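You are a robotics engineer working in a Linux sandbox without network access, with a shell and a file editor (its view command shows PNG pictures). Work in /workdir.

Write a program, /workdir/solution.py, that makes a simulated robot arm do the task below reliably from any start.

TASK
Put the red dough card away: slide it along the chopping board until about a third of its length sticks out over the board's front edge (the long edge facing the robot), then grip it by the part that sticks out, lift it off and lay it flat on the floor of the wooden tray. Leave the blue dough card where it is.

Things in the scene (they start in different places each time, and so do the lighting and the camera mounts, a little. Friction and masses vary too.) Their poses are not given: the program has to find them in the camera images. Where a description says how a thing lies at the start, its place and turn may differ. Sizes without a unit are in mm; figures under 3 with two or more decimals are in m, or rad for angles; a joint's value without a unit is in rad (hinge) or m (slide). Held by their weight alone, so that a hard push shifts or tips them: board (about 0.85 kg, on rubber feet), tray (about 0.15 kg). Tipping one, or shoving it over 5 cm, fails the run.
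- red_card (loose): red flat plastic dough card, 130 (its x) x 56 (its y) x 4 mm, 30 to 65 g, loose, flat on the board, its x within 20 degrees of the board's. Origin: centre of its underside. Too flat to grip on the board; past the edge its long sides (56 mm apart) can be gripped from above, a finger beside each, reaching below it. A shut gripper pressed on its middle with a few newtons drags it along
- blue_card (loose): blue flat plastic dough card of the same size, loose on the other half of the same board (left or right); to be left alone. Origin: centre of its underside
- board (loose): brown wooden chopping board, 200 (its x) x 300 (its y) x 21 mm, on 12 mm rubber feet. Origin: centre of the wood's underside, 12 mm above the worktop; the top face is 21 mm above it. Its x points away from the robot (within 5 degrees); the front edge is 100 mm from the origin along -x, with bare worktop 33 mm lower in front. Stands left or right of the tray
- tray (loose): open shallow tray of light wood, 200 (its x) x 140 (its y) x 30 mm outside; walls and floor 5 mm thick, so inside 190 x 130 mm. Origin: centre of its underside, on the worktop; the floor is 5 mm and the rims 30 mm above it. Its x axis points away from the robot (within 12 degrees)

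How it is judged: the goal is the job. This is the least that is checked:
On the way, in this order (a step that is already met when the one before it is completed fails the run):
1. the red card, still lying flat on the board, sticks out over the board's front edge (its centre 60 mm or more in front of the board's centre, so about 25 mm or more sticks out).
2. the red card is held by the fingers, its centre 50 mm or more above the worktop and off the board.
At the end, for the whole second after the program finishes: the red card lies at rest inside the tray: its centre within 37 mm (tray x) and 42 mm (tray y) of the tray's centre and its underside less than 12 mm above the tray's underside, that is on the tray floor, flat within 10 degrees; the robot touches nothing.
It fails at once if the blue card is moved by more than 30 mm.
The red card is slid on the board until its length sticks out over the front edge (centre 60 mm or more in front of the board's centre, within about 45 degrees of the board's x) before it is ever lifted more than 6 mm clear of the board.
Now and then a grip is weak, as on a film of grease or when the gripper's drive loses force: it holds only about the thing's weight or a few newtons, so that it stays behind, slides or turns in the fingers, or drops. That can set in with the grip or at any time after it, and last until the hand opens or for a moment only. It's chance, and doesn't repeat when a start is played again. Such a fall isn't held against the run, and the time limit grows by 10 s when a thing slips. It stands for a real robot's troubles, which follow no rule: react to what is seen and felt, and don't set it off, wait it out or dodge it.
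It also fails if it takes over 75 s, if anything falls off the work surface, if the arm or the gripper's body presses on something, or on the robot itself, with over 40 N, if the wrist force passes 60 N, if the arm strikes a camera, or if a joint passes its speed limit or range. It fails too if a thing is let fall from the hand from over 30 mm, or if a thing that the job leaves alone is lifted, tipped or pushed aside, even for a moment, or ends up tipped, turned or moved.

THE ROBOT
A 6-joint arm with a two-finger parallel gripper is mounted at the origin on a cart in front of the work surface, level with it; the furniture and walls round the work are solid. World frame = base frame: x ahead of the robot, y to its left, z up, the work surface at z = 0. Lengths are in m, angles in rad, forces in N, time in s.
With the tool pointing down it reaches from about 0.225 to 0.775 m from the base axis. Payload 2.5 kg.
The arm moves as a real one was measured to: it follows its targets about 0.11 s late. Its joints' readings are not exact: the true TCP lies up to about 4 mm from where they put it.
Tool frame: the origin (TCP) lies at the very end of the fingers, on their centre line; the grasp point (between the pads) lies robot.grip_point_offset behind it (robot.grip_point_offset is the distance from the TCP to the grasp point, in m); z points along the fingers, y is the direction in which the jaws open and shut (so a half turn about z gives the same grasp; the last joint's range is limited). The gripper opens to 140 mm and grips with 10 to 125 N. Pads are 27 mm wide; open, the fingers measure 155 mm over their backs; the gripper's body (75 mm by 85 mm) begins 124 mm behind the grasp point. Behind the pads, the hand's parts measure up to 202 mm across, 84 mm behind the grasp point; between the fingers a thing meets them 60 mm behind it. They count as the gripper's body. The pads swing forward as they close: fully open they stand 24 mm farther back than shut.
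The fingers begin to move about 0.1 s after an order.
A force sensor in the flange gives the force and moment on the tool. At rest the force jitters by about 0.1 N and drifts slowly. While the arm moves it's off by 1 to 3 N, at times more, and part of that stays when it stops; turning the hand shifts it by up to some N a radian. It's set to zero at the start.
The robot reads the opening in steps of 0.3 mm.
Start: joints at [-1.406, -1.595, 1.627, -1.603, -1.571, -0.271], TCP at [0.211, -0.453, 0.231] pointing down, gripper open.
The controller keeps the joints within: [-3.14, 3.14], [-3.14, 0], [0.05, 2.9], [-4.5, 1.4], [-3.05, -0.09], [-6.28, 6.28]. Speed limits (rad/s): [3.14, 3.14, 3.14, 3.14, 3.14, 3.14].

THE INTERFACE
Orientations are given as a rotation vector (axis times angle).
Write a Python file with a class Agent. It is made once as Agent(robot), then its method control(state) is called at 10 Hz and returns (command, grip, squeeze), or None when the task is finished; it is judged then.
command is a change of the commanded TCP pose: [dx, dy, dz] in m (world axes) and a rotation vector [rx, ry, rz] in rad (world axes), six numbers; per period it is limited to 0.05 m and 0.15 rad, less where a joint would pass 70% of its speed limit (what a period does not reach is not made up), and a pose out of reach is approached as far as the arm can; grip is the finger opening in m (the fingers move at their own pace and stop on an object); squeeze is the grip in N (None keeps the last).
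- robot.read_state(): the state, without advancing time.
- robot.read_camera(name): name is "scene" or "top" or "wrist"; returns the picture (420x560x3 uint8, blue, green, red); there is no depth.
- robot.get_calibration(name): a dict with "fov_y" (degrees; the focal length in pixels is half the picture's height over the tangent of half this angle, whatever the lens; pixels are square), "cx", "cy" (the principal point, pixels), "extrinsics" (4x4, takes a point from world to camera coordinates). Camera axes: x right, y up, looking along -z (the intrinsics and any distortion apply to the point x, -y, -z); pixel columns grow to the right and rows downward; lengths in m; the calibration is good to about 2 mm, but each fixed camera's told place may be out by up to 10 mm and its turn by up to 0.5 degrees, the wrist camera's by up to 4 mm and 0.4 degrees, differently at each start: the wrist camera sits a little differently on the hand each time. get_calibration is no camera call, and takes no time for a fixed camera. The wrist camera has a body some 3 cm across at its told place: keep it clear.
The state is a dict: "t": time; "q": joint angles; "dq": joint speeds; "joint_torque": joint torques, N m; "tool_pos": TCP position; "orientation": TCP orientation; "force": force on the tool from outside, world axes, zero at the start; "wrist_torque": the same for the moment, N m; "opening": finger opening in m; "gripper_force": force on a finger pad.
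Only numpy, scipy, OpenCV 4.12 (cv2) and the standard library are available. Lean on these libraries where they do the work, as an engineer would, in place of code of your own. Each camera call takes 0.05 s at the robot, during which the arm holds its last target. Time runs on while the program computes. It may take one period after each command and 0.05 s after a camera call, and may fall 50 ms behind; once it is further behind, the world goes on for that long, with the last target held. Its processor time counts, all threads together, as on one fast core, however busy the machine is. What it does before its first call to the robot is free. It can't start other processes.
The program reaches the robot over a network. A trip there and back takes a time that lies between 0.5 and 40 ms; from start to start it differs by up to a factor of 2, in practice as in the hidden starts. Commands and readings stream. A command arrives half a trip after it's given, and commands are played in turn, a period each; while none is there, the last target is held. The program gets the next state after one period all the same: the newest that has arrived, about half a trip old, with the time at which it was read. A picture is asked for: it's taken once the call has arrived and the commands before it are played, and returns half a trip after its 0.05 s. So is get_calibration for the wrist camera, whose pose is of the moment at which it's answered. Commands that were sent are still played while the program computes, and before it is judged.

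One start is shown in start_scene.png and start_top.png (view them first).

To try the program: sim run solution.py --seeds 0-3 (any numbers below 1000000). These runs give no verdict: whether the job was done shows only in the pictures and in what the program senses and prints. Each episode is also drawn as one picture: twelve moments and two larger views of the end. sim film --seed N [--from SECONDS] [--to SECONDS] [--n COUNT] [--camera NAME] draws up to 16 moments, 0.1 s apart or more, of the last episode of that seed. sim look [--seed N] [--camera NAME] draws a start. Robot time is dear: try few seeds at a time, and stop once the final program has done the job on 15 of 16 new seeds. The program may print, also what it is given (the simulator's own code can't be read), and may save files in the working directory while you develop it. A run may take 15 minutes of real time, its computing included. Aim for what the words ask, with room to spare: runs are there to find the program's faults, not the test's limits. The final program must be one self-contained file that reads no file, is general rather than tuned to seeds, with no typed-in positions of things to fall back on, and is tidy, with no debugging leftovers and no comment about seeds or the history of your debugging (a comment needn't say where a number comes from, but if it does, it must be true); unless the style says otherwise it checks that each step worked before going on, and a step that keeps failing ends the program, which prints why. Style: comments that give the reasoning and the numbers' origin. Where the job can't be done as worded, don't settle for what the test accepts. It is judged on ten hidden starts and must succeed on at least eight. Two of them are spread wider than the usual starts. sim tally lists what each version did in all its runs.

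View /workdir/start_scene.png

View /workdir/start_top.png

```bash
cd /workdir; ls -la; sim --help; sim run --help; sim look --help; sim film --help; nproc; python3 -V
```

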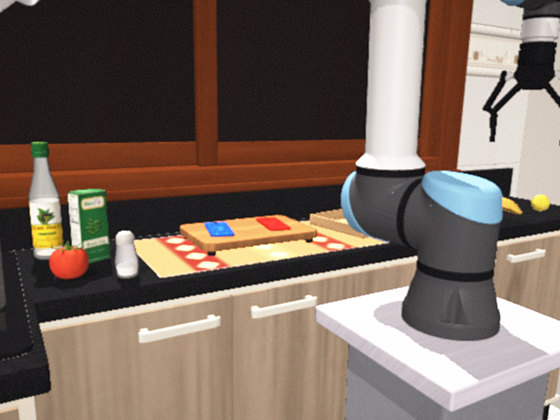

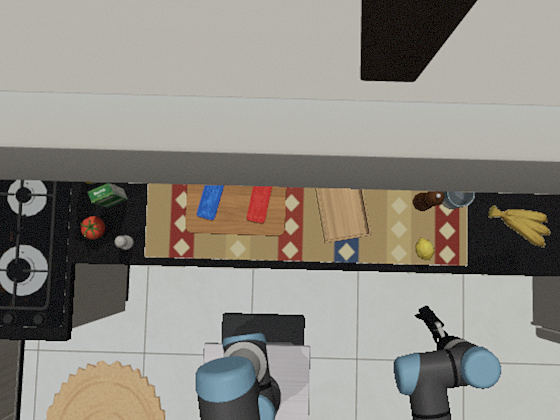

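```text
total 764
drwxr-xr-x  3 agent agent   4096 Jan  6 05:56 .
drwxr-xr-x 23 root  root    4096 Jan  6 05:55 ..
drwxr-xr-x  2 agent agent   4096 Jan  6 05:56 pics
-rw-r--r--  1 agent agent 391366 Jan  1  1970 start_scene.png
-rw-r--r--  1 agent agent 373132 Jan  1  1970 start_top.png
usage: sim [-h] {run,look,film,tally} ...

positional arguments:
  {run,look,film,tally}

options:
  -h, --help            show this help message and exit
usage: sim run [-h] [--seeds SEEDS] [--film] program

positional arguments:
  program

options:
  -h, --help     show this help message and exit
  --seeds SEEDS
  --film
usage: sim look [-h] [--seed SEED] [--camera CAMERA]

options:
  -h, --help       show this help message and exit
  --seed SEED
  --camera CAMERA
usage: sim film [-h] [--seed SEED] [--from START] [--to STOP] [--n N]
                [--camera CAMERA]

options:
  -h, --help       show this help message and exit
  --seed SEED
  --from START
  --to STOP
  --n N
  --camera CAMERA
4
Python 3.13.15
```

```bash
cd /workdir; for s in 1 2 3 4 5 6; do for c in top scene; do sim look --seed $s --camera $c; done; done; sim look --seed 1 --camera wrist; ls pics; sim tally
```

```text
picture: /workdir/pics/look_1.png
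picture: /workdir/pics/look_2.png
picture: /workdir/pics/look_3.png
picture: /workdir/pics/look_4.png
picture: /workdir/pics/look_5.png
picture: /workdir/pics/look_6.png
picture: /workdir/pics/look_7.png
picture: /workdir/pics/look_8.png
picture: /workdir/pics/look_9.png
picture: /workdir/pics/look_10.png
picture: /workdir/pics/look_11.png
picture: /workdir/pics/look_12.png
picture: /workdir/pics/look_13.png
look_1.png
look_10.png
look_11.png
look_12.png
look_13.png
look_2.png
look_3.png
look_4.png
look_5.png
look_6.png
look_7.png
look_8.png
look_9.png
no runs yet
```

```bash
cd /workdir; python3 -c "
import cv2,numpy as np
I=[cv2.imread(f'pics/look_{i}.png') for i in range(1,14)]
print([i.shape for i in I])
cv2.imwrite('m1.png',np.vstack([np.hstack(I[0:6:2]),np.hstack(I[6:12:2])]))
cv2.imwrite('m2.png',np.vstack([np.hstack(I[1:6:2]),np.hstack(I[7:12:2])]))
"
```

View /workdir/m1.png

View /workdir/m2.png

View /workdir/pics/look_13.png

```text
[(420, 560, 3), (420, 560, 3), (420, 560, 3), (420, 560, 3), (420, 560, 3), (420, 560, 3), (420, 560, 3), (420, 560, 3), (420, 560, 3), (420, 560, 3), (420, 560, 3), (420, 560, 3), (420, 560, 3)]
```

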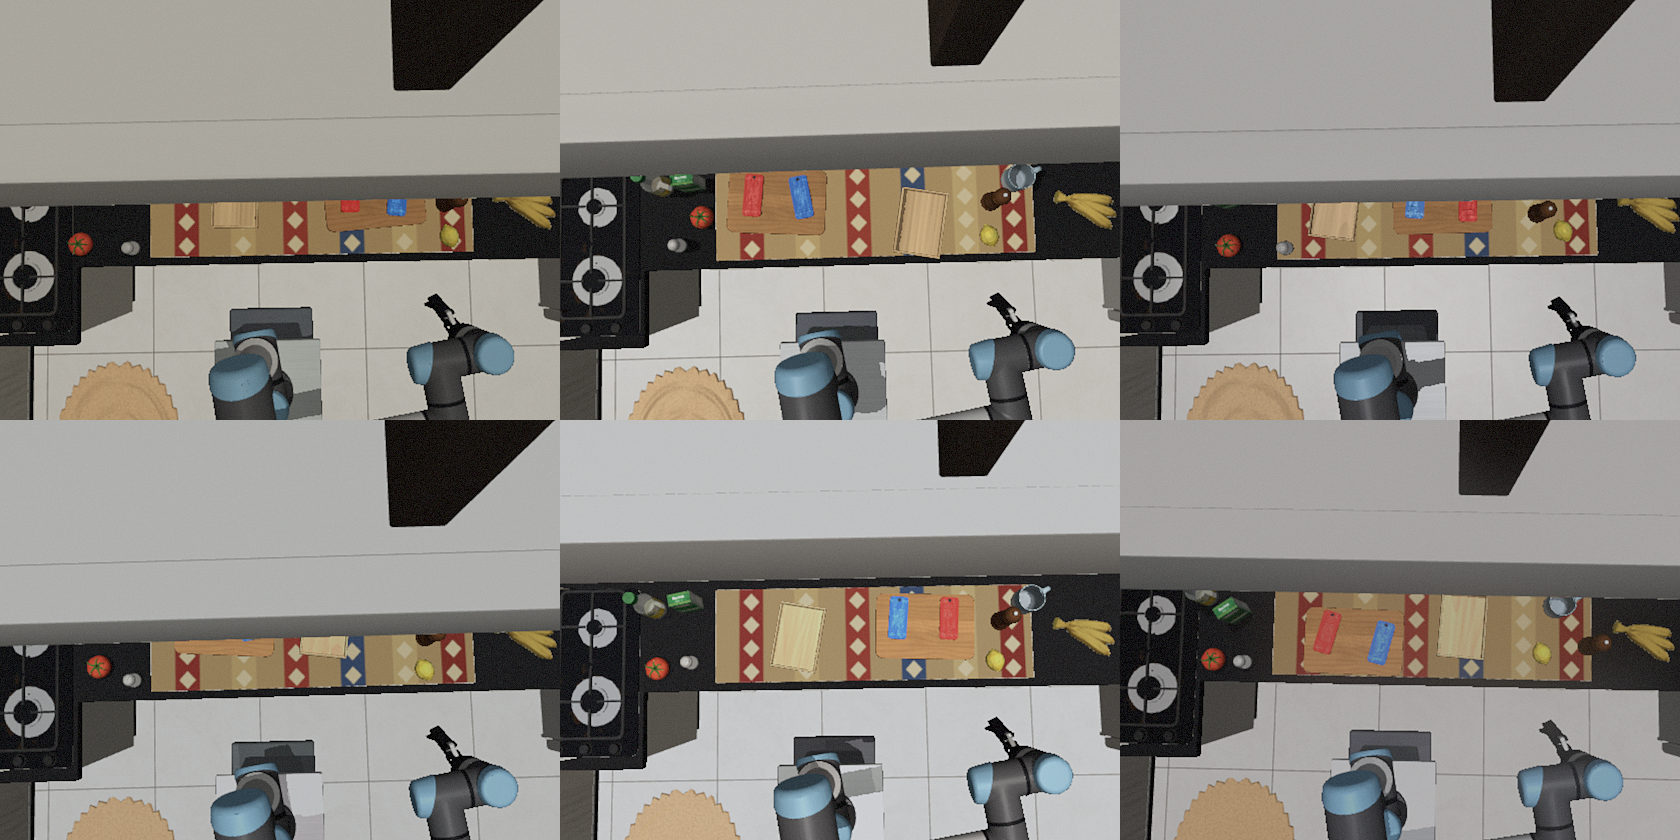

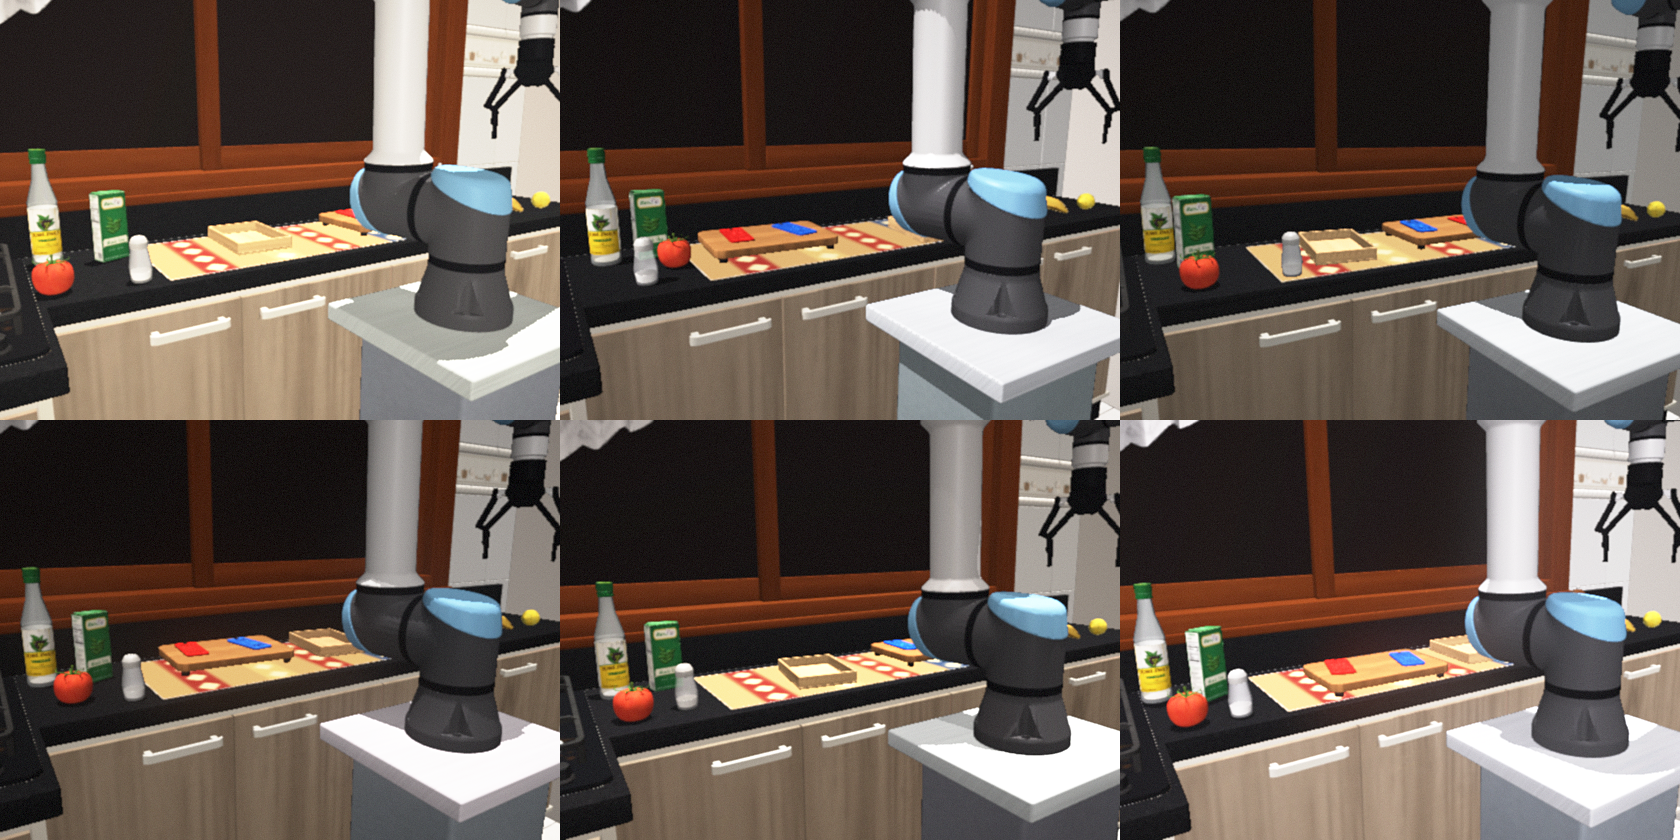

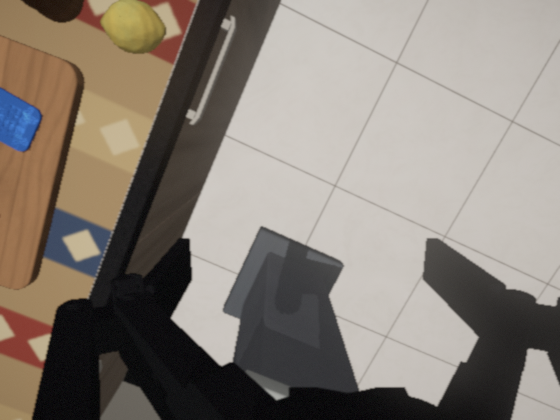

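```bash
cd /workdir; mkdir -p dev; cat > dev/p0.py <<'E'
import numpy as np, cv2
from scipy.spatial.transform import Rotation as R
np.set_printoptions(precision=4,suppress=True,linewidth=150)
class Agent:
    def __init__(s,robot):
        s.r=robot
        print([a for a in dir(robot) if not a.startswith('_')], robot.grip_point_offset)
        st=robot.read_state(); print(st)
        for n in ('scene','top','wrist'):
            c=robot.get_calibration(n); print(n,c); T=np.linalg.inv(np.array(c['extrinsics'])); print(T)
        W=np.eye(4);W[:3,:3]=R.from_rotvec(st['orientation']).as_matrix();W[:3,3]=st['tool_pos']
        print(W);print(np.linalg.inv(W)@T)
    def control(s,st): return None
E
sim run dev/p0.py --seeds 1
```

```text
seed 1: ran (1.31 s)
  peaks (forces smoothed over 0.04 s; joint_speed as a share of its limit): {'wrist_N': 0.03, 'joint_speed': 0.0}
  printed:
    ['IKError', 'get_calibration', 'grip_point_offset', 'read_camera', 'read_state'] 0.0188
    {'t': 0.0, 'q': array([-1.4063, -1.5945,  1.6272, -1.6035, -1.5708, -0.2713]), 'dq': array([-0.0001,  0.    , -0.0003, -0.0003,  0.0007,  0.0005]), 'joint_torque': array([  0.0081, -22.3518, -23.7228,  -2.6572,   0.0056,   0.0061]), 'tool_pos': array([ 0.2111, -0.4533,  0.2312]), 'orientation': array([ 2.6491, -1.6887, -0.    ]), 'force': array([0., 0., 0.]), 'wrist_torque': array([0.0077, 0.0051, 0.0029]), 'gripper_force': 0.0, 'opening': 0.140007}
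    scene {'fov_y': 45.79379749811174, 'cx': 286.76913971617495, 'cy': 220.70449597511555, 'extrinsics': array([[-0.5176, -0.8556, -0.0072,  0.2848],
           [ 0.1752, -0.1142,  0.9779, -0.1424],
           [-0.8375,  0.5049,  0.209 , -0.7997],
           [ 0.    ,  0.    ,  0.    ,  1.    ]])}
    [[-0.5176  0.1752 -0.8375 -0.4974]
     [-0.8556 -0.1142  0.5049  0.6313]
     [-0.0072  0.9779  0.209   0.3084]
     [ 0.      0.      0.      1.    ]]
    top {'fov_y': 41.00838686104453, 'cx': 276.92926308821785, 'cy': 210.95379306021462, 'extrinsics': array([[-0.0192, -0.9998, -0.0111, -0.0131],
           [ 0.9974, -0.0199,  0.0686, -0.529 ],
           [-0.0688, -0.0097,  0.9976, -1.6727],
           [ 0.    ,  0.    ,  0.    ,  1.    ]])}
    [[-0.0192  0.9974 -0.0688  0.4124]
     [-0.9998 -0.0199 -0.0097 -0.0399]
     [-0.0111  0.0686  0.9976  1.7048]
     [ 0.      0.      0.      1.    ]]
    wrist {'fov_y': 61.76647923384014, 'cx': 276.9716647640471, 'cy': 208.4405366511031, 'extrinsics': array([[-0.9063, -0.4226,  0.    ,  0.0211],
           [ 0.4116, -0.8827, -0.2268, -0.4587],
           [ 0.0959, -0.2056,  0.9739, -0.5749],
           [ 0.    ,  0.    ,  0.    ,  1.    ]])}
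    [[-0.9063  0.4116  0.0959  0.263 ]
     [-0.4226 -0.8827 -0.2056 -0.5142]
     [ 0.     -0.2268  0.9739  0.4559]
     [ 0.      0.      0.      1.    ]]
    [[ 0.4221 -0.9065 -0.      0.2111]
     [-0.9065 -0.4221 -0.     -0.4533]
     [ 0.      0.     -1.      0.2312]
     [ 0.      0.      0.      1.    ]]
    [[ 0.0005  0.9739  0.2268  0.0772]
     [ 1.     -0.0005 -0.0001 -0.0214]
     [-0.      0.2268 -0.9739 -0.2247]
     [ 0.      0.      0.      1.    ]]
1 run
```

```bash
cd /workdir; mkdir -p dev/d; cat > dev/p1.py <<'E'
import numpy as np, cv2, pickle, time, os
from scipy.spatial.transform import Rotation as R
np.set_printoptions(precision=4,suppress=True,linewidth=150)
def down(yaw,pitch=0): return R.from_euler('z',yaw)*R.from_euler('y',-pitch)*R.from_euler('x',np.pi)
class Agent:
    def __init__(s,robot):
        s.r=robot; s.st=robot.read_state(); s.p=s.st['tool_pos'].copy(); s.R=R.from_rotvec(s.st['orientation']); s.g=0.14
        s.log=[]; s.gen=s.run(); s.n=len(os.listdir('/workdir/dev/d'))
    def control(s,st):
        s.st=st
        c=next(s.gen,None)
        return None if c is None else (c,s.g,30)
    def move(s,p,Rt,v=0.3):
        p=np.array(p);p0=s.p.copy();R0=s.R;rv=(Rt*R0.inv()).as_rotvec()
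        n=int(np.ceil(max(np.linalg.norm(p-p0)/v,np.linalg.norm(rv)/0.9,0.3)*10*1.3))
        for i in range(1,n+1):
            u=i/n;u=u*u*(3-2*u)
            pn=p0+u*(p-p0);Rn=R.from_rotvec(u*rv)*R0
            c=np.r_[pn-s.p,(Rn*s.R.inv()).as_rotvec()];s.p=pn;s.R=Rn
            yield c
        for i in range(3): yield np.zeros(6)
    def snap(s,name='wrist'):
        im=s.r.read_camera(name);c=s.r.get_calibration(name);st=s.r.read_state()
        s.log.append((name,im,c,st));print(st['t'],st['tool_pos'],s.p,st['force'],st['q'],st['opening'])
    def run(s):
        s.snap('top');s.snap('scene');s.snap()
        for y in (-0.22,0,0.18):
            yield from s.move([0.5,y,0.25],down(0,0.1)); s.snap()
        s.g=0
        yield from s.move([0.52,0.1,0.12],down(0))
        for i in range(6): yield np.zeros(6)
        s.snap()
        pickle.dump(s.log,open(f'/workdir/dev/d/s{s.n}.pkl','wb'))
E
sim run dev/p1.py --seeds 1; sim run dev/p1.py --seeds 2;sim run dev/p1.py --seeds 3;sim run dev/p1.py --seeds 6; ls dev/d
python3 -c "
import cv2,numpy as np,pickle,glob
rows=[np.hstack([l[1] for l in pickle.load(open(f,'rb'))[3:]]) for f in sorted(glob.glob('dev/d/s*.pkl'))]
cv2.imwrite('m1.png',np.vstack(rows))"
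```

View /workdir/m1.png

```text
seed 1: ran (7.72 s)
  peaks (forces smoothed over 0.04 s; joint_speed as a share of its limit): {'wrist_N': 1.75, 'joint_speed': 0.23}
  printed:
    0.0583 [ 0.2111 -0.4533  0.2312] [ 0.2111 -0.4533  0.2312] [ 0.2526 -0.0189  0.1136] [-1.4063 -1.5945  1.6272 -1.6035 -1.5708 -0.2713] 0.140007
    0.1083 [ 0.2111 -0.4533  0.2312] [ 0.2111 -0.4533  0.2312] [ 0.2612 -0.1589  0.0514] [-1.4063 -1.5945  1.6272 -1.6035 -1.5708 -0.2713] 0.140007
    0.1667 [ 0.2111 -0.4533  0.2312] [ 0.2111 -0.4533  0.2312] [-0.0379  0.1989 -0.1096] [-1.4063 -1.5945  1.6272 -1.6035 -1.5708 -0.2713] 0.140007
    2.225 [ 0.5  -0.22  0.25] [ 0.5  -0.22  0.25] [1.3715 4.0104 0.6588] [-0.7046 -1.5576  1.5664 -1.6559 -1.5061 -0.7021] 0.140007
    3.5917 [0.5  0.   0.25] [0.5  0.   0.25] [1.0526 4.1701 0.305 ] [-0.2919 -1.6782  1.6858 -1.6742 -1.5421 -0.2906] 0.140007
    4.7583 [0.5  0.18 0.25] [0.5  0.18 0.25] [1.4279 3.4265 0.1835] [ 0.0971 -1.5956  1.61   -1.6848 -1.5805  0.0966] 0.140007
    6.425 [0.52 0.1  0.12] [0.52 0.1  0.12] [1.0849 4.1951 0.5488] [-0.0658 -1.4769  1.7941 -1.888  -1.5708 -0.0659] 0.0
seed 1 drawn, picture: /workdir/pics/film_2_1.png
1 run
seed 2: ran (7.69 s)
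  peaks (forces smoothed over 0.04 s; joint_speed as a share of its limit): {'wrist_N': 1.76, 'joint_speed': 0.23}
  printed:
    0.05 [ 0.2111 -0.4533  0.2312] [ 0.2111 -0.4533  0.2312] [-0.0095  0.0773 -0.1155] [-1.4063 -1.5945  1.6272 -1.6035 -1.5708 -0.2713] 0.140007
    0.1083 [ 0.2111 -0.4533  0.2312] [ 0.2111 -0.4533  0.2312] [-0.1692 -0.3298  0.0837] [-1.4063 -1.5945  1.6272 -1.6035 -1.5708 -0.2713] 0.140007
    0.1667 [ 0.2111 -0.4533  0.2312] [ 0.2111 -0.4533  0.2312] [-0.0355  0.0844 -0.0294] [-1.4063 -1.5945  1.6272 -1.6035 -1.5708 -0.2713] 0.140007
    2.225 [ 0.5  -0.22  0.25] [ 0.5  -0.22  0.25] [-0.2864  0.8518  0.1185] [-0.7046 -1.5576  1.5664 -1.6559 -1.5061 -0.7021] 0.140007
    3.575 [0.5  0.   0.25] [0.5  0.   0.25] [0.5987 0.6179 0.4364] [-0.2919 -1.6782  1.6858 -1.6742 -1.5421 -0.2906] 0.140007
    4.7333 [0.5  0.18 0.25] [0.5  0.18 0.25] [0.1894 1.3442 0.9387] [ 0.0971 -1.5956  1.61   -1.6848 -1.5805  0.0966] 0.140007
    6.3917 [0.52 0.1  0.12] [0.52 0.1  0.12] [-0.2132  1.1917  0.4809] [-0.0659 -1.4769  1.7941 -1.888  -1.5708 -0.0658] 0.0
seed 2 drawn, picture: /workdir/pics/film_3_2.png
1 run
seed 3: ran (7.74 s)
  peaks (forces smoothed over 0.04 s; joint_speed as a share of its limit): {'wrist_N': 1.76, 'joint_speed': 0.23}
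  printed:
    0.0583 [ 0.2111 -0.4533  0.2312] [ 0.2111 -0.4533  0.2312] [-0.0978 -0.1781 -0.2678] [-1.4063 -1.5945  1.6272 -1.6035 -1.5708 -0.2713] 0.140007
    0.1083 [ 0.2111 -0.4533  0.2312] [ 0.2111 -0.4533  0.2312] [ 0.1593  0.0995 -0.0634] [-1.4063 -1.5945  1.6272 -1.6035 -1.5708 -0.2713] 0.140007
    0.175 [ 0.2111 -0.4533  0.2312] [ 0.2111 -0.4533  0.2312] [-0.2473  0.1532  0.041 ] [-1.4063 -1.5945  1.6272 -1.6035 -1.5708 -0.2713] 0.140007
    2.2417 [ 0.5  -0.22  0.25] [ 0.5  -0.22  0.25] [-1.2449 -0.5009 -1.6877] [-0.7046 -1.5576  1.5664 -1.6559 -1.5061 -0.7021] 0.140007
    3.6083 [0.5  0.   0.25] [0.5  0.   0.25] [-1.722  -0.8597 -1.1066] [-0.2919 -1.6782  1.6858 -1.6742 -1.5421 -0.2906] 0.140007
    4.775 [0.5  0.18 0.25] [0.5  0.18 0.25] [-1.5665 -0.2779 -0.862 ] [ 0.0971 -1.5956  1.61   -1.6848 -1.5805  0.0966] 0.140007
    6.4417 [0.52 0.1  0.12] [0.52 0.1  0.12] [-0.4929  0.1472 -0.5141] [-0.0658 -1.4769  1.7941 -1.888  -1.5708 -0.0659] 0.0
seed 3 drawn, picture: /workdir/pics/film_4_3.png
1 run
seed 6: ran (7.73 s)
  peaks (forces smoothed over 0.04 s; joint_speed as a share of its limit): {'wrist_N': 1.75, 'joint_speed': 0.23}
  printed:
    0.0583 [ 0.2111 -0.4533  0.2312] [ 0.2111 -0.4533  0.2312] [0.2386 0.0501 0.2688] [-1.4063 -1.5945  1.6272 -1.6035 -1.5708 -0.2713] 0.140007
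    0.1083 [ 0.2111 -0.4533  0.2312] [ 0.2111 -0.4533  0.2312] [-0.1391  0.1692 -0.448 ] [-1.4063 -1.5945  1.6272 -1.6035 -1.5708 -0.2713] 0.140007
    0.1667 [ 0.2111 -0.4533  0.2312] [ 0.2111 -0.4533  0.2312] [0.081  0.2389 0.0249] [-1.4063 -1.5945  1.6272 -1.6035 -1.5708 -0.2713] 0.140007
    2.2333 [ 0.5  -0.22  0.25] [ 0.5  -0.22  0.25] [-3.9339 -0.7045 -0.5006] [-0.7046 -1.5576  1.5664 -1.6559 -1.5061 -0.7021] 0.140007
    3.6 [0.5  0.   0.25] [0.5  0.   0.25] [-3.0115 -1.3068 -0.2397] [-0.2919 -1.6782  1.6858 -1.6742 -1.5421 -0.2906] 0.140007
    4.7667 [0.5  0.18 0.25] [0.5  0.18 0.25] [-3.5033 -1.6476 -0.0762] [ 0.0971 -1.5956  1.61   -1.6848 -1.5805  0.0966] 0.140007
    6.4333 [0.52 0.1  0.12] [0.52 0.1  0.12] [-3.2025 -0.6508  0.476 ] [-0.0658 -1.4769  1.7941 -1.888  -1.5708 -0.0659] 0.0
seed 6 drawn, picture: /workdir/pics/film_5_6.png
1 run
s0.pkl
s1.pkl
s2.pkl
s3.pkl
```

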